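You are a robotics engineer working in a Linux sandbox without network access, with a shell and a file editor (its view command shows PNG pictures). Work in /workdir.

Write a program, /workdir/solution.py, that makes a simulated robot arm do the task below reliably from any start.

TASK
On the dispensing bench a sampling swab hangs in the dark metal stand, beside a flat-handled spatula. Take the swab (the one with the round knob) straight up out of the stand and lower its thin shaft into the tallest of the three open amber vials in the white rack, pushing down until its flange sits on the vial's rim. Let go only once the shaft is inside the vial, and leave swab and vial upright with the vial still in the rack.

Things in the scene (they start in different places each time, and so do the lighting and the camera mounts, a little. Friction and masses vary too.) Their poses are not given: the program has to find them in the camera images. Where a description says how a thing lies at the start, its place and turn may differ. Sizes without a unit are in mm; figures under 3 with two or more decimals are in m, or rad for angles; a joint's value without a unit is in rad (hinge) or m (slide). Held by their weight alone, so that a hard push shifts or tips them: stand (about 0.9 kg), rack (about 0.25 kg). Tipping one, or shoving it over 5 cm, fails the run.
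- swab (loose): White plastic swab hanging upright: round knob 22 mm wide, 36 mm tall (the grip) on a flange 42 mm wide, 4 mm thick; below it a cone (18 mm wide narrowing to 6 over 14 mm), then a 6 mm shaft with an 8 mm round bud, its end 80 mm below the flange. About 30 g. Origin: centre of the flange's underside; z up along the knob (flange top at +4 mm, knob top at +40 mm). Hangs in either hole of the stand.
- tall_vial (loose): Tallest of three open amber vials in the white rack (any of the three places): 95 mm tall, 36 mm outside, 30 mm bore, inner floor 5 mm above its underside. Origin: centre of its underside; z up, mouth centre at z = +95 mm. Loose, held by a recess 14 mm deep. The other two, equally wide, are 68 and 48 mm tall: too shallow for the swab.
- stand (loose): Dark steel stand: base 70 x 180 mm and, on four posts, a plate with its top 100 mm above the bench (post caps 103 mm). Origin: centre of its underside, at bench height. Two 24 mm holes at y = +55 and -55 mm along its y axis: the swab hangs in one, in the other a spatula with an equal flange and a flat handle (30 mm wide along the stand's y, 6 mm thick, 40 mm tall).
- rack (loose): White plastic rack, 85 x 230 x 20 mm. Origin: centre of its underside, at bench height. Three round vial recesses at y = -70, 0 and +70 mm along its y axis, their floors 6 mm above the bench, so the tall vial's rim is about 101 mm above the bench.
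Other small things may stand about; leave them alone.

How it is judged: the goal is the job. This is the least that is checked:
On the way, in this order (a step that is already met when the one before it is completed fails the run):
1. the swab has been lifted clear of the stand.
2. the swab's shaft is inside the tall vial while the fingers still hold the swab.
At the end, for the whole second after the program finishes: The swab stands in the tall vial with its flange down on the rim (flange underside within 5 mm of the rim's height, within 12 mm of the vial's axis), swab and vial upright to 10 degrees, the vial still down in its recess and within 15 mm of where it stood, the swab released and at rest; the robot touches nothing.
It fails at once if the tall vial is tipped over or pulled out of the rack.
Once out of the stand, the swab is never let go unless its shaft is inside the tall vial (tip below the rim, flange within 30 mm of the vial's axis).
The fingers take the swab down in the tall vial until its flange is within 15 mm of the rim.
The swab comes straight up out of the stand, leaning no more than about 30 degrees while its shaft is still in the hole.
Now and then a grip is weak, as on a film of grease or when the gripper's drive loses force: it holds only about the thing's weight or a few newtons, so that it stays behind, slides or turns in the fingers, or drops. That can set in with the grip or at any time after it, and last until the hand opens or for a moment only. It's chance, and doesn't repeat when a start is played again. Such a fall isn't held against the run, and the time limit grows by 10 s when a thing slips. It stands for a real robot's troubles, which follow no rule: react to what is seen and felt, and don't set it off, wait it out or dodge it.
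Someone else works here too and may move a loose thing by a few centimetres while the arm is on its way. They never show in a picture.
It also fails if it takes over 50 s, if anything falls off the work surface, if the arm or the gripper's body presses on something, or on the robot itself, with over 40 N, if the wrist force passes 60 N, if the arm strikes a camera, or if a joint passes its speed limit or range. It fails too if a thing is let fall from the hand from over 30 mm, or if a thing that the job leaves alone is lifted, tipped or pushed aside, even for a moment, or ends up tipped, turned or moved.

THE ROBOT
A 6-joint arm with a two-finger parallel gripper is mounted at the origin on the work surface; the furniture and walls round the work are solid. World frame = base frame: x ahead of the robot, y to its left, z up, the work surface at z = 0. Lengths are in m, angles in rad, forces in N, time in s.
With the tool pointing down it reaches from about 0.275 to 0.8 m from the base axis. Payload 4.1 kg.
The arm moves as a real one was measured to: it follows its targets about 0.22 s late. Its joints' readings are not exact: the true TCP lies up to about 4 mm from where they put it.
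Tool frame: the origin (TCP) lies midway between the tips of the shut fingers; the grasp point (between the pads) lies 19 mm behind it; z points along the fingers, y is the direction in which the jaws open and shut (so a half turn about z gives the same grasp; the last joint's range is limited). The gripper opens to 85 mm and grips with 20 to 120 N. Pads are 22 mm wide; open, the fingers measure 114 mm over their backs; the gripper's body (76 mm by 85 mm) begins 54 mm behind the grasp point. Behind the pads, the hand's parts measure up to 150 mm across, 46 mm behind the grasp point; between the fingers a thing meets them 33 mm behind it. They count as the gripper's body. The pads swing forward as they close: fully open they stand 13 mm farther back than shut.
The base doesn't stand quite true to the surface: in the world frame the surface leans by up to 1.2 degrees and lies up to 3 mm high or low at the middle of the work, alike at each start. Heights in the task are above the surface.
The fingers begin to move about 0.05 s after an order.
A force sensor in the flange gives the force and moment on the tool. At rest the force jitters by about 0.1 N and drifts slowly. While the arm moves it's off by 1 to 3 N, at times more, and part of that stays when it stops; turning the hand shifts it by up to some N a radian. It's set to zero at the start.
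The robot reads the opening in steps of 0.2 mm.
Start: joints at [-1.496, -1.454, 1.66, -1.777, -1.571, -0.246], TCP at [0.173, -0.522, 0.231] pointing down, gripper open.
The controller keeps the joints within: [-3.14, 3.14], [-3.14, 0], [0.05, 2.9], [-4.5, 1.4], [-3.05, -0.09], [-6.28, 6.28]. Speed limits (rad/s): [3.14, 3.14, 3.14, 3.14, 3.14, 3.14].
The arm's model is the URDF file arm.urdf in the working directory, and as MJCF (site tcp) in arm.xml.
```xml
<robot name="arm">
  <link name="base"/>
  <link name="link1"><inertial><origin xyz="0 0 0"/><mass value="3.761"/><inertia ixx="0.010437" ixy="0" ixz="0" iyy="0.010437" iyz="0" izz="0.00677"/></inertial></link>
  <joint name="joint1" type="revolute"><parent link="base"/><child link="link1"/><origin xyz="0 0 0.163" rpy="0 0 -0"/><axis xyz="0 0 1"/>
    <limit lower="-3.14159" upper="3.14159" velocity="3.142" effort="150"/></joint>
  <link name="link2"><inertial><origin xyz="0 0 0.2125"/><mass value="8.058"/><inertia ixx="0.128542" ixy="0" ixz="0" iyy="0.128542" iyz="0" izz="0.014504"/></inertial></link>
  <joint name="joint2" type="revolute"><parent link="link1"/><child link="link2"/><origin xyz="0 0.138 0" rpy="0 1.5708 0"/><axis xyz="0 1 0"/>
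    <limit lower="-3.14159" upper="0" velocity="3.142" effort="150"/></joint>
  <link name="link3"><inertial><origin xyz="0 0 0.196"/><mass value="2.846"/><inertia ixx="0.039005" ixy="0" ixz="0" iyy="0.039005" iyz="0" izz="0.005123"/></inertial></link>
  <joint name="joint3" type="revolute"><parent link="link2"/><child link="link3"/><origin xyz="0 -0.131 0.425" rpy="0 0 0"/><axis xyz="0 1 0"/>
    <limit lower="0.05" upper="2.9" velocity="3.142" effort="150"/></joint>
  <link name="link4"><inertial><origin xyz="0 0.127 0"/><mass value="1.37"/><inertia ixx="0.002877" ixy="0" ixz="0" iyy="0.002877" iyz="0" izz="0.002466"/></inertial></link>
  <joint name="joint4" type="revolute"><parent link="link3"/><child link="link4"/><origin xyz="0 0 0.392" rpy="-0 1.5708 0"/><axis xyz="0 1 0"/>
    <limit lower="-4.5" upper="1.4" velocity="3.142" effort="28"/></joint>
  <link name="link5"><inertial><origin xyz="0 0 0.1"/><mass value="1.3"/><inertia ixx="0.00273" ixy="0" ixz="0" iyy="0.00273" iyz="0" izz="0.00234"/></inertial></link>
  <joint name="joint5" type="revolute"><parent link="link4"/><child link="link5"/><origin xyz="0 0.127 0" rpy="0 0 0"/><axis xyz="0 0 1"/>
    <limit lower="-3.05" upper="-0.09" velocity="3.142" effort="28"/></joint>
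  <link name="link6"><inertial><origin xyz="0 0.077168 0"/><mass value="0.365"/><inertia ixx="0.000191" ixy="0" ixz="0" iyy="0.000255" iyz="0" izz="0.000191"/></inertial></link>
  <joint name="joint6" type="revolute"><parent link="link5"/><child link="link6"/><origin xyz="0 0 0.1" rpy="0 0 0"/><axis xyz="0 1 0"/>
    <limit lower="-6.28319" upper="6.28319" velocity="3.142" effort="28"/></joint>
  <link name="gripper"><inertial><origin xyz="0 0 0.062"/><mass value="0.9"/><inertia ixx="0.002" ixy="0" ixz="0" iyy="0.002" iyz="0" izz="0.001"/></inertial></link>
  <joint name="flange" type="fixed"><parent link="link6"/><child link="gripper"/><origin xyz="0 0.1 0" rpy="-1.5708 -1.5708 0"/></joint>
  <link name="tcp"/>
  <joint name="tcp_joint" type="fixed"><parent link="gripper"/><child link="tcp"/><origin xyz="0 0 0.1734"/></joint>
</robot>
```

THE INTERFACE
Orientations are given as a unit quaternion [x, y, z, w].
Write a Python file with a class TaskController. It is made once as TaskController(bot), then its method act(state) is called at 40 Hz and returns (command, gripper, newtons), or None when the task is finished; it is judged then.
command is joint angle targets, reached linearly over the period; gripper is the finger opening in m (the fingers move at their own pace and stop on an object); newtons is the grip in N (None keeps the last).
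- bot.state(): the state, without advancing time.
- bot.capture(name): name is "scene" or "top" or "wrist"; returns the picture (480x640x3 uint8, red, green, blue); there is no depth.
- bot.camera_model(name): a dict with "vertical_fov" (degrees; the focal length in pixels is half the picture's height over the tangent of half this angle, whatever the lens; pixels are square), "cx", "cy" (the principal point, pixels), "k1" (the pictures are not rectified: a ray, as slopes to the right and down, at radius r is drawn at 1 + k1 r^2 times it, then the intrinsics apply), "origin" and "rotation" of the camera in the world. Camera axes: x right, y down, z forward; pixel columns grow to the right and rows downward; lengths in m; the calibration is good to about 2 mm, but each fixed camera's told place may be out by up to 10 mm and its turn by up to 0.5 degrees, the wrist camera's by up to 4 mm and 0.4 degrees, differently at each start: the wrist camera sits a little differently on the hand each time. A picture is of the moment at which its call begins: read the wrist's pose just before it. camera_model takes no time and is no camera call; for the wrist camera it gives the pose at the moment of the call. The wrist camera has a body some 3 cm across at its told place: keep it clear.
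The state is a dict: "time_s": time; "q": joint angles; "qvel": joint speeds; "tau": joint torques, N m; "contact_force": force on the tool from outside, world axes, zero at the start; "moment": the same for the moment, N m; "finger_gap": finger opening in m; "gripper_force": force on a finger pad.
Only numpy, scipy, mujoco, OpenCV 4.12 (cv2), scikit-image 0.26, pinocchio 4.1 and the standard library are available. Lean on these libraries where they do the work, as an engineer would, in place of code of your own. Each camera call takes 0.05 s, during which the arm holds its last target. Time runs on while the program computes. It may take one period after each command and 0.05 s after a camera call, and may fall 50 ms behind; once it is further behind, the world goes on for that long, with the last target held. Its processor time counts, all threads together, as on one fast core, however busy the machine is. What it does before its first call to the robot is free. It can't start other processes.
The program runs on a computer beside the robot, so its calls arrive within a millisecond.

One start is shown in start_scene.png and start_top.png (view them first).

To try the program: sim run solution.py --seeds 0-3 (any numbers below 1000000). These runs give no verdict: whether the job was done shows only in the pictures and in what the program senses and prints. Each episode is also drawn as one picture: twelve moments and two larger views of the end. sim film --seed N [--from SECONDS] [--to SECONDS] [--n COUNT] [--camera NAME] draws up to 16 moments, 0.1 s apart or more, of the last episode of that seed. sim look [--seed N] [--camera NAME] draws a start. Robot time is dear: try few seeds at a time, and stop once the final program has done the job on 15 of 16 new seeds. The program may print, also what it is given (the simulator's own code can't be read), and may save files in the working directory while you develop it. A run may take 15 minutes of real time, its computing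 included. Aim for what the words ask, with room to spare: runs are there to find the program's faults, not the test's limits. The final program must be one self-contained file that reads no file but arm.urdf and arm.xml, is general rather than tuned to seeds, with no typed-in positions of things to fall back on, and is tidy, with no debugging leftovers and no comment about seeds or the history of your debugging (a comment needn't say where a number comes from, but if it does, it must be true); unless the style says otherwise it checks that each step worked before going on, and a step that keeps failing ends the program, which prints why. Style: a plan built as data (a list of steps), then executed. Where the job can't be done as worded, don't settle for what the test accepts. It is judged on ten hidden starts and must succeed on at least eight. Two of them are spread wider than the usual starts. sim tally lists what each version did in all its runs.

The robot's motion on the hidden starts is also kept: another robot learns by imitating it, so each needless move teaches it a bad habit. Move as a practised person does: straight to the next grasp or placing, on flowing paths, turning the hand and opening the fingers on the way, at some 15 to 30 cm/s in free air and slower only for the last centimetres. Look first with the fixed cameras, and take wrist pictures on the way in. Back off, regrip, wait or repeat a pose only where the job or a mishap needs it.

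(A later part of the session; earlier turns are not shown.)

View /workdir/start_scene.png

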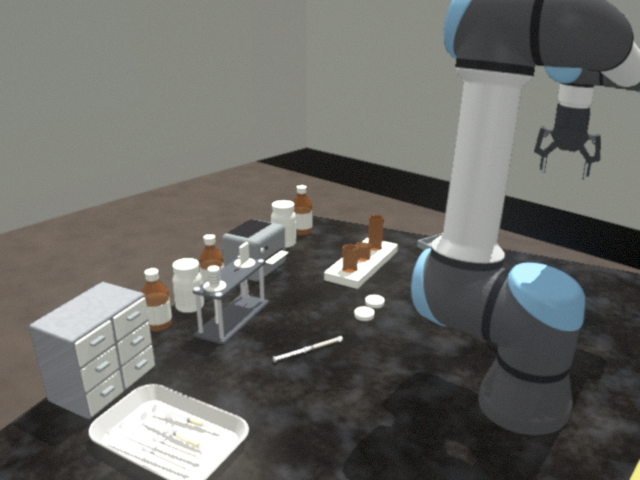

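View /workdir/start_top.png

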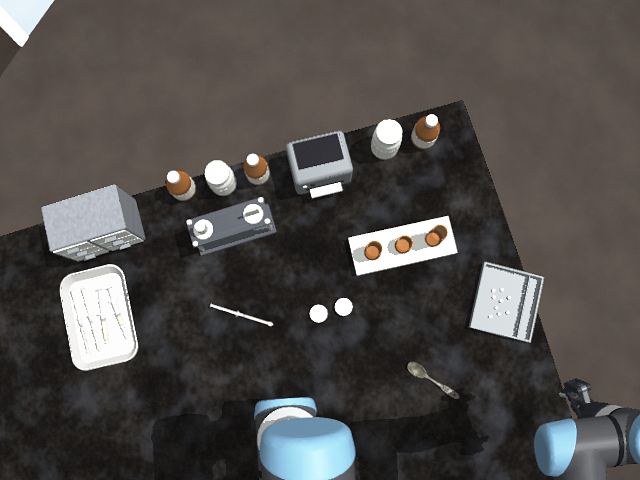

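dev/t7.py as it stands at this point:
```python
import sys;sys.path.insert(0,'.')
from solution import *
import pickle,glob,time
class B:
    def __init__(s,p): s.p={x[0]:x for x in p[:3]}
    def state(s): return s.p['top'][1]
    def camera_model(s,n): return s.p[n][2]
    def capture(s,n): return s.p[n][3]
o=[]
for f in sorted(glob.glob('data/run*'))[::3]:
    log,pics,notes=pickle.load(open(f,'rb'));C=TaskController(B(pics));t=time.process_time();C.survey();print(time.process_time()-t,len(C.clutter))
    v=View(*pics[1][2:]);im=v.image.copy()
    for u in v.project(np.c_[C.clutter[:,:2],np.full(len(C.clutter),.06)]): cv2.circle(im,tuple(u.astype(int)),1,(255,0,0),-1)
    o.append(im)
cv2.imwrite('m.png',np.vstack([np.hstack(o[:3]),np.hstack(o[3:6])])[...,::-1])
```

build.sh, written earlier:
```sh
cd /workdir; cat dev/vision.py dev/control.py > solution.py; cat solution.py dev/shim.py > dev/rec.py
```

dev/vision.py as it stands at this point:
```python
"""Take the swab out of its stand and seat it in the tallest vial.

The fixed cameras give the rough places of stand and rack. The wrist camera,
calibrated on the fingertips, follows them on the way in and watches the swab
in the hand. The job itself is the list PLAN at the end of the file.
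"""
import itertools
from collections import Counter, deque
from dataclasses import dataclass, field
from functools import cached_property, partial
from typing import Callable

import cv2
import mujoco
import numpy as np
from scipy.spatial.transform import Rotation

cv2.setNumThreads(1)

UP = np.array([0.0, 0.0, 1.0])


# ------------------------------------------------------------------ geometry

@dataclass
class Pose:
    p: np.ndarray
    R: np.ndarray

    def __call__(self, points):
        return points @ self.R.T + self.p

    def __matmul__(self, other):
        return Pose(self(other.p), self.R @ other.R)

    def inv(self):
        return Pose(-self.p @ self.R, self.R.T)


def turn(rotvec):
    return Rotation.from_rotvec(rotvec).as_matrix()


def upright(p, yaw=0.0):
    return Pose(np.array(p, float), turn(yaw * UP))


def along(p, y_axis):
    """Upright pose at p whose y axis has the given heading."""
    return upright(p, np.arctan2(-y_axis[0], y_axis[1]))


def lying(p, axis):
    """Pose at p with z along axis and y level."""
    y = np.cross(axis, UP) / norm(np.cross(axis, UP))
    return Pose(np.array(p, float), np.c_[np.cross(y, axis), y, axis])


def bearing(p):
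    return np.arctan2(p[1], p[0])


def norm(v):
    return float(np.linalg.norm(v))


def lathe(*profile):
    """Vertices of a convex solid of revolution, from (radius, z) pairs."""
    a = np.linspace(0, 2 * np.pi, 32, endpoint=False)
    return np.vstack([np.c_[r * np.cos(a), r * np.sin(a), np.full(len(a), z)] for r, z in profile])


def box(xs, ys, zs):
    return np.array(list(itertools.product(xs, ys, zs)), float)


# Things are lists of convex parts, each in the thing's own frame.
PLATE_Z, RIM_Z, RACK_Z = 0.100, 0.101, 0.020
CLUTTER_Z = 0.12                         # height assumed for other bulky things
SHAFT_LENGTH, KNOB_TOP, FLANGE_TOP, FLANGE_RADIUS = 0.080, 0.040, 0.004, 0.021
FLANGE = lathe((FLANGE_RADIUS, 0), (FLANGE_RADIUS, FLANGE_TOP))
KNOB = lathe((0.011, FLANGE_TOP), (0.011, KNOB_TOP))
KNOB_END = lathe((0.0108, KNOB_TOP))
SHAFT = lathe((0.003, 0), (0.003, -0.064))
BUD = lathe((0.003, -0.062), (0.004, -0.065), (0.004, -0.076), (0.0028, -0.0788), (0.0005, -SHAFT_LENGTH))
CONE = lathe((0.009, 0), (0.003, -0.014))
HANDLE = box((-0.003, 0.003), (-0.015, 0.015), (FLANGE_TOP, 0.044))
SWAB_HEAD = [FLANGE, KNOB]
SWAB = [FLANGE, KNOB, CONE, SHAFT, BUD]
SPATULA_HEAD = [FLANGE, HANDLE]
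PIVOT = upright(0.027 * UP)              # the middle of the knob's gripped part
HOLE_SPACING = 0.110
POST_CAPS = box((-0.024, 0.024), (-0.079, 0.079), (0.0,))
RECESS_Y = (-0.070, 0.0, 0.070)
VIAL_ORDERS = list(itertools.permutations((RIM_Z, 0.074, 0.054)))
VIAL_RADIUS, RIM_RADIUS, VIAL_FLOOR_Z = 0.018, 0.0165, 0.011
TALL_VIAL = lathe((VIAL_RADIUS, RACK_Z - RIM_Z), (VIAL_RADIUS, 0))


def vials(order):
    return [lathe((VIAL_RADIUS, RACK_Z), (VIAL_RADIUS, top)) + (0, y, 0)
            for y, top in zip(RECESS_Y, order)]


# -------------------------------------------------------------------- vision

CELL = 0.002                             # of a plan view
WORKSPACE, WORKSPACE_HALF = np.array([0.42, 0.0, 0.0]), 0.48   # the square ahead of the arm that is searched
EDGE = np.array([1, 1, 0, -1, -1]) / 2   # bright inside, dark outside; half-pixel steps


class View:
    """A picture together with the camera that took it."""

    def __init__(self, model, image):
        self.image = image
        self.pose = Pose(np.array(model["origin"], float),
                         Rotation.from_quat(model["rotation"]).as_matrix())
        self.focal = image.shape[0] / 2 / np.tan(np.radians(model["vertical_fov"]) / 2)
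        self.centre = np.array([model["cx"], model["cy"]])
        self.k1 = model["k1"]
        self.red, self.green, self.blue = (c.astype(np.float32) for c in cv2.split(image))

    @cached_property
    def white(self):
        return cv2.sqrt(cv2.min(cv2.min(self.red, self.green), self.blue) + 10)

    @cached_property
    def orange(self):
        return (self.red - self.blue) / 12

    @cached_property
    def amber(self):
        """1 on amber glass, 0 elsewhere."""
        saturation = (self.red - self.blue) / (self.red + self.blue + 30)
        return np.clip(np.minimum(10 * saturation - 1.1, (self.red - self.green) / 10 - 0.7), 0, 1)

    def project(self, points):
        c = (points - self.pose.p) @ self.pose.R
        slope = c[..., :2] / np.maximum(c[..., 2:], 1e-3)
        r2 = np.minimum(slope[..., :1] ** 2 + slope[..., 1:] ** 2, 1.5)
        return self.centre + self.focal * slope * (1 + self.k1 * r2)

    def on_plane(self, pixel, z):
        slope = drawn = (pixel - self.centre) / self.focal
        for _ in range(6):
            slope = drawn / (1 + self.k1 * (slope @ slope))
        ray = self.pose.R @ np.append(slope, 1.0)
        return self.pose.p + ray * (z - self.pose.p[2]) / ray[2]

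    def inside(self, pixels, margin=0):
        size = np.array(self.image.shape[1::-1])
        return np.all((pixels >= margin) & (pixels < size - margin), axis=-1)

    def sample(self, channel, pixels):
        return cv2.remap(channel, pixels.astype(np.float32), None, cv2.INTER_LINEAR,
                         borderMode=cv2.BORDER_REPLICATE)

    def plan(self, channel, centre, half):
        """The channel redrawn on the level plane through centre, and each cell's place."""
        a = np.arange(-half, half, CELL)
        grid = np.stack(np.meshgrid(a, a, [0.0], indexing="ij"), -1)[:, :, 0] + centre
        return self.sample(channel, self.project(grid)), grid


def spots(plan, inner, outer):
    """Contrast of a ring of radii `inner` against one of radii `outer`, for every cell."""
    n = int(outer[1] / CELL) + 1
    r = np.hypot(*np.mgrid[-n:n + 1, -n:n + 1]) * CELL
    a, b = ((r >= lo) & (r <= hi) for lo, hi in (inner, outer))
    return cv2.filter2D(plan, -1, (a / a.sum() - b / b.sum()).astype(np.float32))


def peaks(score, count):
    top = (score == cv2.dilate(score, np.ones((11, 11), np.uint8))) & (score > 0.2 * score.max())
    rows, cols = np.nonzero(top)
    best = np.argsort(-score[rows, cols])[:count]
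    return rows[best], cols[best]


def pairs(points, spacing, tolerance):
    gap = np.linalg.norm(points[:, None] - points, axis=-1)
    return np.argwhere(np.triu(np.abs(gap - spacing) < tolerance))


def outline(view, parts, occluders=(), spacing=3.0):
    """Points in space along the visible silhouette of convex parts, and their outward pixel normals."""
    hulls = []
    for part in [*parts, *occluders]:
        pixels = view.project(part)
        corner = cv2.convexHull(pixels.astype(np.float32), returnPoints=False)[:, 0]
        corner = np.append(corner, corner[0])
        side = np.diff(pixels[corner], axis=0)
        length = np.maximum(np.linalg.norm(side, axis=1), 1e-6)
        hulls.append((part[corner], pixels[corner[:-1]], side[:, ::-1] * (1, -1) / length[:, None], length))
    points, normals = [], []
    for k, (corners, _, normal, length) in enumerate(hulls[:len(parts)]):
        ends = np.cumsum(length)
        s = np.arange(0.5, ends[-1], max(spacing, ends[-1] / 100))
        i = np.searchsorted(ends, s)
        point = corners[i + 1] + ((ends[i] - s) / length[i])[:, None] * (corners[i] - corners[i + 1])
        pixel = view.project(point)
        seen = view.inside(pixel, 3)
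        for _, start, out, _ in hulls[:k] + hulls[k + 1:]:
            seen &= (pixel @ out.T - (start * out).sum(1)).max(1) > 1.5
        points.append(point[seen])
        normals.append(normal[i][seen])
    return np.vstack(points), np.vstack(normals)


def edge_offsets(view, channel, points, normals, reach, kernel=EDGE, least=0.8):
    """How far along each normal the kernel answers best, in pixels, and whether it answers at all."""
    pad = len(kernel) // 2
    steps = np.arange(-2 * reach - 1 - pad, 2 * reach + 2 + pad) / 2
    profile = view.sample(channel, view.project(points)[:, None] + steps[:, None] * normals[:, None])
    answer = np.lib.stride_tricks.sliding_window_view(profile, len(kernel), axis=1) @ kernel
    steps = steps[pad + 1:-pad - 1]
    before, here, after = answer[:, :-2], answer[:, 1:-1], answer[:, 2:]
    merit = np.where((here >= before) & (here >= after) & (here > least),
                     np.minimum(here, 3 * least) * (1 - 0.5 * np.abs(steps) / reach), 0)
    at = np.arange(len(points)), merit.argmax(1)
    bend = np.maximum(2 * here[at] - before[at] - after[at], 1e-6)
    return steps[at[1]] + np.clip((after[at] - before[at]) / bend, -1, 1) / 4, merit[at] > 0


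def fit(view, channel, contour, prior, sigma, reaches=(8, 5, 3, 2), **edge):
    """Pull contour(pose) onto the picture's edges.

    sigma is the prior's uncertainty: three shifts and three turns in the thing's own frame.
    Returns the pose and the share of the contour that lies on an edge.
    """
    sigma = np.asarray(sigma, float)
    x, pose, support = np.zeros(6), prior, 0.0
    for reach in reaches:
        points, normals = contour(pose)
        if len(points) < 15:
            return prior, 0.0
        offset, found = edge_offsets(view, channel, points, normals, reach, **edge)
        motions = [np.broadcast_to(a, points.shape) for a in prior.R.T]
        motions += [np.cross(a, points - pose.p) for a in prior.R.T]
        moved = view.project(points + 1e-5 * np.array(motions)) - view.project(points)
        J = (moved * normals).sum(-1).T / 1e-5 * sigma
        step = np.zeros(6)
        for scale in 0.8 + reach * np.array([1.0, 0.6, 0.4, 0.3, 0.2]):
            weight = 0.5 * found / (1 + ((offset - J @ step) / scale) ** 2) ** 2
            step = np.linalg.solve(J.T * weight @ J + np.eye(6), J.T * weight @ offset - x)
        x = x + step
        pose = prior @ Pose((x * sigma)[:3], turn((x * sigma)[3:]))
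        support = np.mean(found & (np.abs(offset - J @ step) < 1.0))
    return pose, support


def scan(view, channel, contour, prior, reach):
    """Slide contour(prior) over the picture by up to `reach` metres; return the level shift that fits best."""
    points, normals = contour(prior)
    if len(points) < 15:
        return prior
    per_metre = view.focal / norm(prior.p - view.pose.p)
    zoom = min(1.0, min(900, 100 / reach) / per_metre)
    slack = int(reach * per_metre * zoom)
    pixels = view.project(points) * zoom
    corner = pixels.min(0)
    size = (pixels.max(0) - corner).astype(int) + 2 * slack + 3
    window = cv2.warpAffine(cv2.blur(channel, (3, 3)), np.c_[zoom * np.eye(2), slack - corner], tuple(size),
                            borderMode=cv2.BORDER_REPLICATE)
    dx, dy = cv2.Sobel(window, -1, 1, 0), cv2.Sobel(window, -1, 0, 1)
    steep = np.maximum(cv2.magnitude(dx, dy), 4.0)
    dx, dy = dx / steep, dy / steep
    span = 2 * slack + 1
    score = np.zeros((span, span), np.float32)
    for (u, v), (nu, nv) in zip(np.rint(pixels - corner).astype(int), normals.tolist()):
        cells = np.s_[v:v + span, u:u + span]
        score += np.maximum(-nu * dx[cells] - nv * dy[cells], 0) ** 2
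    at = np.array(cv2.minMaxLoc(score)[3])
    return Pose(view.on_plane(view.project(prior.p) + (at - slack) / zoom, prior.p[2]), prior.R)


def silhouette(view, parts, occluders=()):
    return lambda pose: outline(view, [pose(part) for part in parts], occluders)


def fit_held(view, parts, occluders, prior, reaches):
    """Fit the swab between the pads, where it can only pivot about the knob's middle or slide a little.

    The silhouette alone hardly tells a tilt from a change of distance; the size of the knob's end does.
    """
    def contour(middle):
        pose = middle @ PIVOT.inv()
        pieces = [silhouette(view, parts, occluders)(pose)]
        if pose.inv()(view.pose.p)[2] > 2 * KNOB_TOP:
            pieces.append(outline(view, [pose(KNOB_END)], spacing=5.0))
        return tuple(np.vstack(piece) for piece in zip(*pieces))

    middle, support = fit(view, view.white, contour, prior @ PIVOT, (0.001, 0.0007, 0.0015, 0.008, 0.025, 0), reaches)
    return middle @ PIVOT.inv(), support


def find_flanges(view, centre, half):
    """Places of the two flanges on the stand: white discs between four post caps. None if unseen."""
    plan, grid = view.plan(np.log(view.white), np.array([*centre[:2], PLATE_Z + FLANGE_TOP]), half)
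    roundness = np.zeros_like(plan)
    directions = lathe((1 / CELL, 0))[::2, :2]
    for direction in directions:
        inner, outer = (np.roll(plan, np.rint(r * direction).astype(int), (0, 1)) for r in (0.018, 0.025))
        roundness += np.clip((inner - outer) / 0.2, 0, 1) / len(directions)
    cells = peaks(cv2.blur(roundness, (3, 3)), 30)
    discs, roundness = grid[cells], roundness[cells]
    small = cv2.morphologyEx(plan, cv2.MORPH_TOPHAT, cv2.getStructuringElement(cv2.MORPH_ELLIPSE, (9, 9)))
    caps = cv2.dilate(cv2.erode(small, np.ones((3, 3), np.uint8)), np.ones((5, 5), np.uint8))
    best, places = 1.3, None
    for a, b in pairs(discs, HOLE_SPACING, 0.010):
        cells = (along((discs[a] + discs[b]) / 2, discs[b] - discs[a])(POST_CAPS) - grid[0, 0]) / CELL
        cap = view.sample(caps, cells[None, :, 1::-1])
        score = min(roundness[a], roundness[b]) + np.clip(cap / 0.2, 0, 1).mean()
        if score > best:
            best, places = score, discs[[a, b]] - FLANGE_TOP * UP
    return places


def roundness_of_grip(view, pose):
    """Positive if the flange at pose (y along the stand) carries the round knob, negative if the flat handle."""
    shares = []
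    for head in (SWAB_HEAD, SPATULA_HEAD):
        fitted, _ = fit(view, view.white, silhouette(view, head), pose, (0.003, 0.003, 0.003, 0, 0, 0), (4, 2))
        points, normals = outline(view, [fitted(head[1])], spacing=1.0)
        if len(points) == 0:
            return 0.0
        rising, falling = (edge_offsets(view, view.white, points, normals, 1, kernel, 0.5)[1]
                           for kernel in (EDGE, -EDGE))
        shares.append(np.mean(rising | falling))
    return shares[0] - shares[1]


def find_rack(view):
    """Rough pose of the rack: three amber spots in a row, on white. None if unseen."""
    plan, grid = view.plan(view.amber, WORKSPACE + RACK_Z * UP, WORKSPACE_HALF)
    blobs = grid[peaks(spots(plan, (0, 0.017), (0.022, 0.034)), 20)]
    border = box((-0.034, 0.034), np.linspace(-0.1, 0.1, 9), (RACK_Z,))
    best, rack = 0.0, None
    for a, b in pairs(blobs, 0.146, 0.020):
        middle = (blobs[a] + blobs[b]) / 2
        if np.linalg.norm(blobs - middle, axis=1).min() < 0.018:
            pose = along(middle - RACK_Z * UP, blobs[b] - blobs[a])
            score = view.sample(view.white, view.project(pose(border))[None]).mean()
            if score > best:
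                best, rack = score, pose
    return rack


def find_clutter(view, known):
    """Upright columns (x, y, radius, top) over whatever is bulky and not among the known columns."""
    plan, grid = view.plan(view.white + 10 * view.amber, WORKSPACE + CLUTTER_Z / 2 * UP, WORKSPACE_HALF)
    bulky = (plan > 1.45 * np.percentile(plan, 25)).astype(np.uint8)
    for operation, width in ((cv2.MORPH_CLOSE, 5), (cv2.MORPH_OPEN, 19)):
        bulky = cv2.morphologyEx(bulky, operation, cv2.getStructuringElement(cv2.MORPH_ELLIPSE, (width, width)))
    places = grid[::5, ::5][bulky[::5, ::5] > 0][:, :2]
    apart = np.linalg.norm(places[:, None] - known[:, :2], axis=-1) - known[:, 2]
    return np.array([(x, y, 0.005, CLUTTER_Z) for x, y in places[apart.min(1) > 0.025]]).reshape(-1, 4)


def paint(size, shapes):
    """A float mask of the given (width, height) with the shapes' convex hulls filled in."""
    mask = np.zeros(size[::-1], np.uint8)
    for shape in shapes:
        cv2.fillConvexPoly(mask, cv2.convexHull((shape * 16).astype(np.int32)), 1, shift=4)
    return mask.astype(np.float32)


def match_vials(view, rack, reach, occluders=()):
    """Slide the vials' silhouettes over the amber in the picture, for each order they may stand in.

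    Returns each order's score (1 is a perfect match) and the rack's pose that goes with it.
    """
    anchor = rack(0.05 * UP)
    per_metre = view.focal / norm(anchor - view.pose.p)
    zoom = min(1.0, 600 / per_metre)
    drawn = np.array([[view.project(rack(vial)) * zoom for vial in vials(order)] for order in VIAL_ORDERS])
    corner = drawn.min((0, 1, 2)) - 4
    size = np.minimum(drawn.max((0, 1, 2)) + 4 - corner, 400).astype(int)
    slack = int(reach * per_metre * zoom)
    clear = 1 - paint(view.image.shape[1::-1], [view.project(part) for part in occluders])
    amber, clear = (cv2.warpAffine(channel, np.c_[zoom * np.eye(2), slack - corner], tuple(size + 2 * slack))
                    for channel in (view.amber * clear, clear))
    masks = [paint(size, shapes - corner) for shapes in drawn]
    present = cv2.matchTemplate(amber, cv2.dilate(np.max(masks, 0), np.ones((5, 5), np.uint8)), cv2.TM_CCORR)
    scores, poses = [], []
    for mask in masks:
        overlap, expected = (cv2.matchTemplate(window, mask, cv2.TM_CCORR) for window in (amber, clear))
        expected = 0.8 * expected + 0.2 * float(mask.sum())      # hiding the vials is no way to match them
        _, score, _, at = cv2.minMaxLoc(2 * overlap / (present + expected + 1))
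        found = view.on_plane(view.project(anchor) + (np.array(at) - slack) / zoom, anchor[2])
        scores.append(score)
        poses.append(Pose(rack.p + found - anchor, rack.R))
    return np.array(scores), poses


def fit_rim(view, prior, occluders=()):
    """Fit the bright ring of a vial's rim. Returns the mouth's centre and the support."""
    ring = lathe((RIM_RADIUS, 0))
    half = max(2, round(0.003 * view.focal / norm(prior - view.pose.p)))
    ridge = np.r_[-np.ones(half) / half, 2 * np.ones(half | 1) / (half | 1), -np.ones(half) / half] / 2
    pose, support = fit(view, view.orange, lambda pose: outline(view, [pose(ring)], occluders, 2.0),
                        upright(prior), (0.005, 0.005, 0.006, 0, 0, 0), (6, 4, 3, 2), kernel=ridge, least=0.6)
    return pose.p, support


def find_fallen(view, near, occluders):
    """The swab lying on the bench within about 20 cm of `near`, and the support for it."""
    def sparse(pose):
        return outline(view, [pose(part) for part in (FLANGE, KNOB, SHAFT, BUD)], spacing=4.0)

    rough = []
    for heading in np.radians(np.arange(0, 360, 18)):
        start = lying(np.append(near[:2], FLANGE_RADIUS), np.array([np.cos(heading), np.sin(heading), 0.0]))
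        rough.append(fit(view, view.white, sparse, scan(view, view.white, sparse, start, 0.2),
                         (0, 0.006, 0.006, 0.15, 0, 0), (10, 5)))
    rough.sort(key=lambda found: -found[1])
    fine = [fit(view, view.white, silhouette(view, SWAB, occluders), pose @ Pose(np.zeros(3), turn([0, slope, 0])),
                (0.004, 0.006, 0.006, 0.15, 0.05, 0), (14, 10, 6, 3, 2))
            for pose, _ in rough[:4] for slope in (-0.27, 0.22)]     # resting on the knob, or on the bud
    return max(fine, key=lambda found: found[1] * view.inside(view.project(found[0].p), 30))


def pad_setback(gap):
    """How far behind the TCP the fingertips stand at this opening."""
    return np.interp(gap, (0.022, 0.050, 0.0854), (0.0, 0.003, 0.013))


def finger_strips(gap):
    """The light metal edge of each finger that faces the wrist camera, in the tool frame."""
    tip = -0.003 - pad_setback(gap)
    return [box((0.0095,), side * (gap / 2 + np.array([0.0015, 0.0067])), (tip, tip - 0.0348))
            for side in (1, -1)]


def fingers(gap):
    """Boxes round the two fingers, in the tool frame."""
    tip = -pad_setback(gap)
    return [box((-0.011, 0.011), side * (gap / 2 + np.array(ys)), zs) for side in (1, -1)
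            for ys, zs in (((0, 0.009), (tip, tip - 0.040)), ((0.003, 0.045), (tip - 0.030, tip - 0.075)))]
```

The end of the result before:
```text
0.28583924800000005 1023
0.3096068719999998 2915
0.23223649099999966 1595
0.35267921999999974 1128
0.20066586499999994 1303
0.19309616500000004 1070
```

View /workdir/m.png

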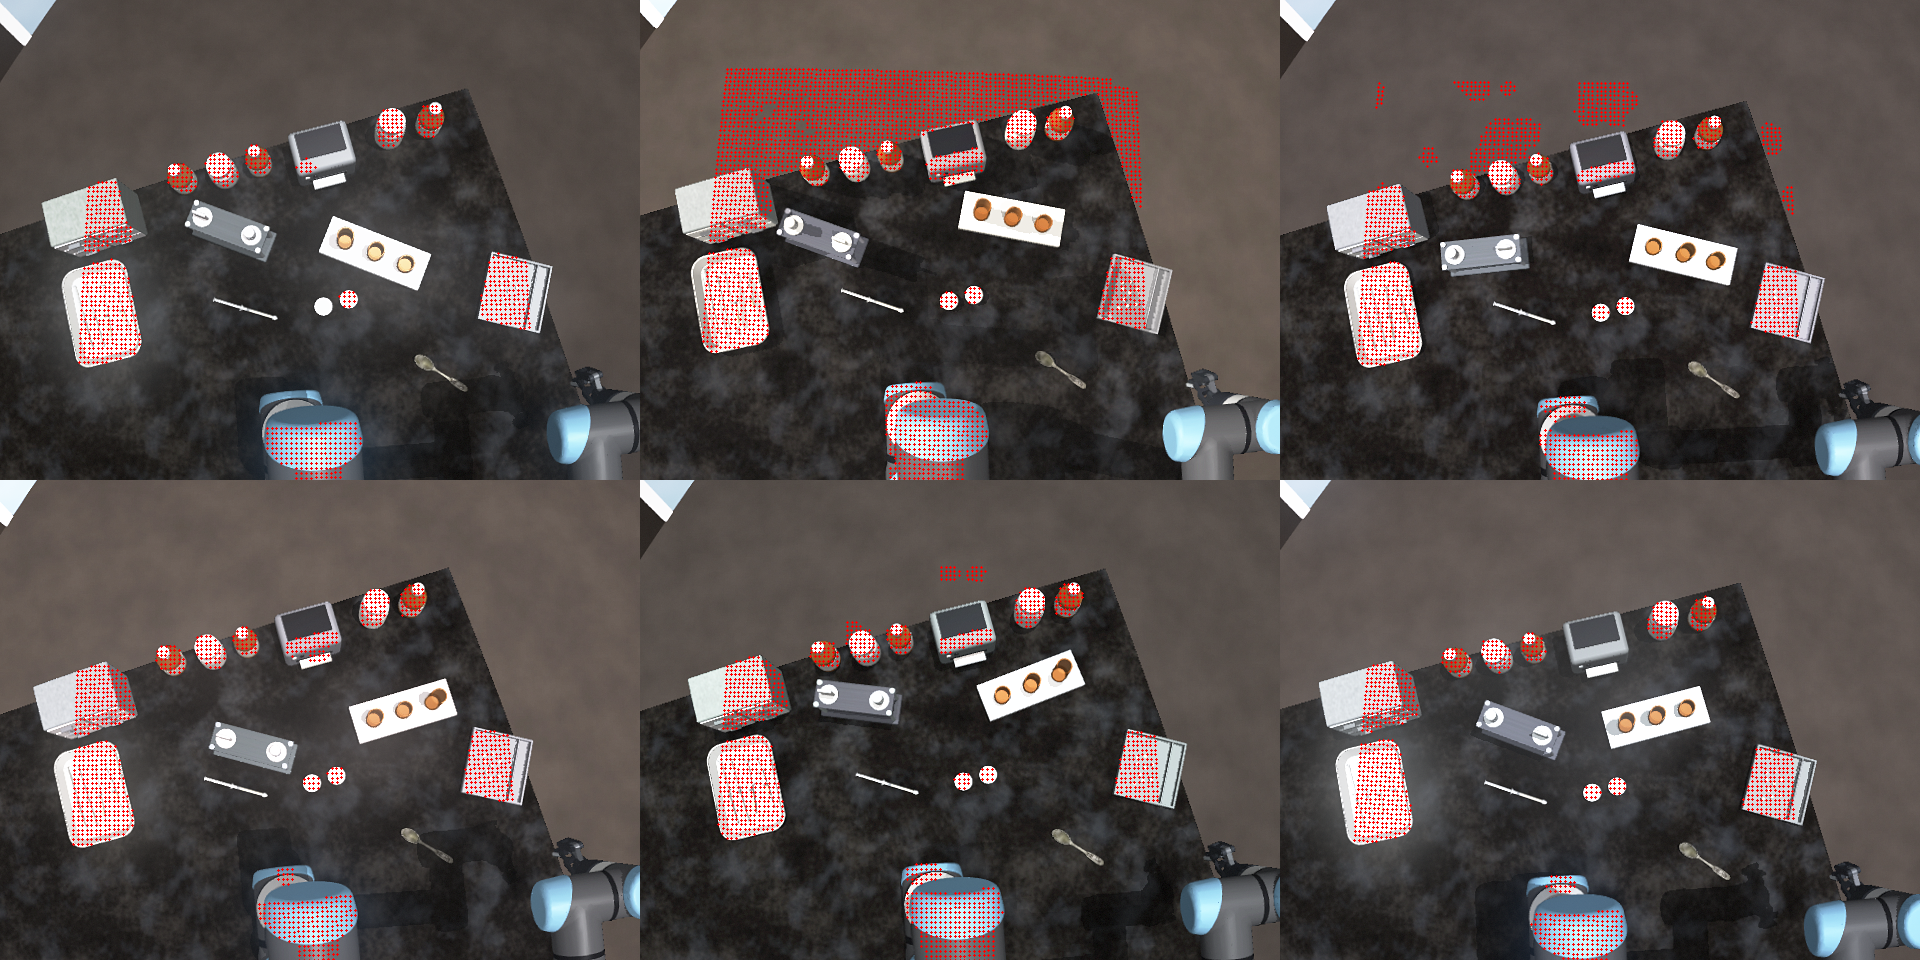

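```bash
cd /workdir; python3 - <<'E'
def R(a,b):
    global s
    assert s.count(a)==1,(a,s.count(a)); s=s.replace(a,b)
s=open('dev/vision.py').read()
a=s.index("    for operation, width in");b=s.index("    places = grid[::5")
s=s[:a]+'''    bulky = cv2.morphologyEx(bulky, cv2.MORPH_CLOSE, np.ones((3, 3), np.uint8))
    outlines, _ = cv2.findContours(bulky, cv2.RETR_CCOMP, cv2.CHAIN_APPROX_SIMPLE)
    for shape in outlines:
        if cv2.contourArea(shape) * CELL ** 2 < 0.015:       # dark lids and panels
            cv2.fillPoly(bulky, [shape], 1)
    bulky = cv2.morphologyEx(bulky, cv2.MORPH_OPEN, cv2.getStructuringElement(cv2.MORPH_ELLIPSE, (23, 23)))
'''+s[b:]
R("0.0]), 0.48 ","0.0]), 0.52 ")
open('dev/vision.py','w').write(s)
E
sh dev/build.sh 0.45; python3 dev/t7.py; sim run dev/f_vial.py --seeds 21;  sim run dev/f_vial.py --seeds 26; sim run dev/f_drop.py --seeds 27-29
```

View /workdir/m.png

```text
0.312153358 1322
0.31977695699999975 3641
0.20219167100000002 1667
0.2613135520000003 1357
0.2402556699999998 1485
0.28213522699999993 1352
seed 21: ran (11.02 s, 0.05 s of it while the program computed)
  peaks (forces smoothed over 0.04 s; joint_speed as a share of its limit): {'wrist_N': 11.77, 'joint_speed': 0.23}
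  printed:
    inject vial 6.9
    7.4 s, insert: the swab slipped out of the fingers
    Done after 9.7 s: the swab stands in the tall vial.
    data/run_3167654.pkl mount [-2.6303  0.4763  0.7219]
seed 21 drawn, picture: /workdir/pics/film_28_21.png
1 run
seed 26: ran (10.45 s)
  peaks (forces smoothed over 0.04 s; joint_speed as a share of its limit): {'wrist_N': 13.47, 'joint_speed': 0.22}
  printed:
    inject vial 6.4
    6.9 s, insert: the swab slipped out of the fingers
    Done after 9.1 s: the swab stands in the tall vial.
    data/run_70934140.pkl mount [1.5497 1.3533 0.9544]
seed 26 drawn, picture: /workdir/pics/film_29_26.png
1 run
seed 27: ran (20.84 s, 0.24 s of it while the program computed)
  peaks (forces smoothed over 0.04 s; joint_speed as a share of its limit): {'wrist_N': 3.87, 'joint_speed': 0.65}
  printed:
    inject drop 5.475
    6.0 s, carry: the swab slipped out of the fingers
    17.5 s, carry: the wrist camera does not find the target
    19.5 s, carry: the wrist camera does not find the target
    Giving up at step 'carry' after 3 tries: the wrist camera does not find the target.
    data/run_84394879.pkl mount [-1.4044 -1.775  -1.6658]
seed 28: ran (9.02 s, 0.12 s of it while the program computed)
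  peaks (forces smoothed over 0.04 s; joint_speed as a share of its limit): {'wrist_N': 3.71, 'joint_speed': 0.24}
  printed:
    inject drop 6.0
    6.5 s, carry: the swab slipped out of the fingers
    7.7 s, plan pick-up: the hand can't get at the swab where it lies
    Giving up at step 'plan pick-up' after 1 tries: the hand can't get at the swab where it lies.
    data/run_21619420.pkl mount [-2.9412  2.3145 -1.9346]
seed 29: stopped at 25.67 s: the program stopped with an error, or used up its computing time (25.67 s, 0.42 s of it while the program computed)
  peaks (forces smoothed over 0.04 s; joint_speed as a share of its limit): {'wrist_N': 3.88, 'joint_speed': 0.56}
  printed:
    Traceback (most recent call last):
      File "/workdir/dev/f_drop.py", line 1069, in act
        r=super().act(st)
      File "/workdir/dev/f_drop.py", line 1062, in act
        f=f'data/run_{_t.time_ns()//1000%10**8}.pkl'; pickle.dump((s.log,s.bot.pics,s.notes),open(f,'wb')); print(f,'mount',s.mount*1000); return None
                                                      ~~~~~~~~~~~^^^^^^^^^^^^^^^^^^^^^^^^^^^^^^^^^^^^^^^^^
    OSError: [Errno 27] File too large
    inject drop 5.725
    6.2 s, carry: the swab slipped out of the fingers
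    11.5 s, lift: the swab slipped out of the fingers
    23.6 s, carry: the wrist camera does not find the target
    25.7 s, carry: the wrist camera does not find the target
    Giving up at step 'carry' after 3 tries: the wrist camera does not find the target.
seed 27 drawn, picture: /workdir/pics/film_32_27.png
seed 28 drawn, picture: /workdir/pics/film_32_28.png
seed 29 drawn, picture: /workdir/pics/film_32_29.png
3 run
```

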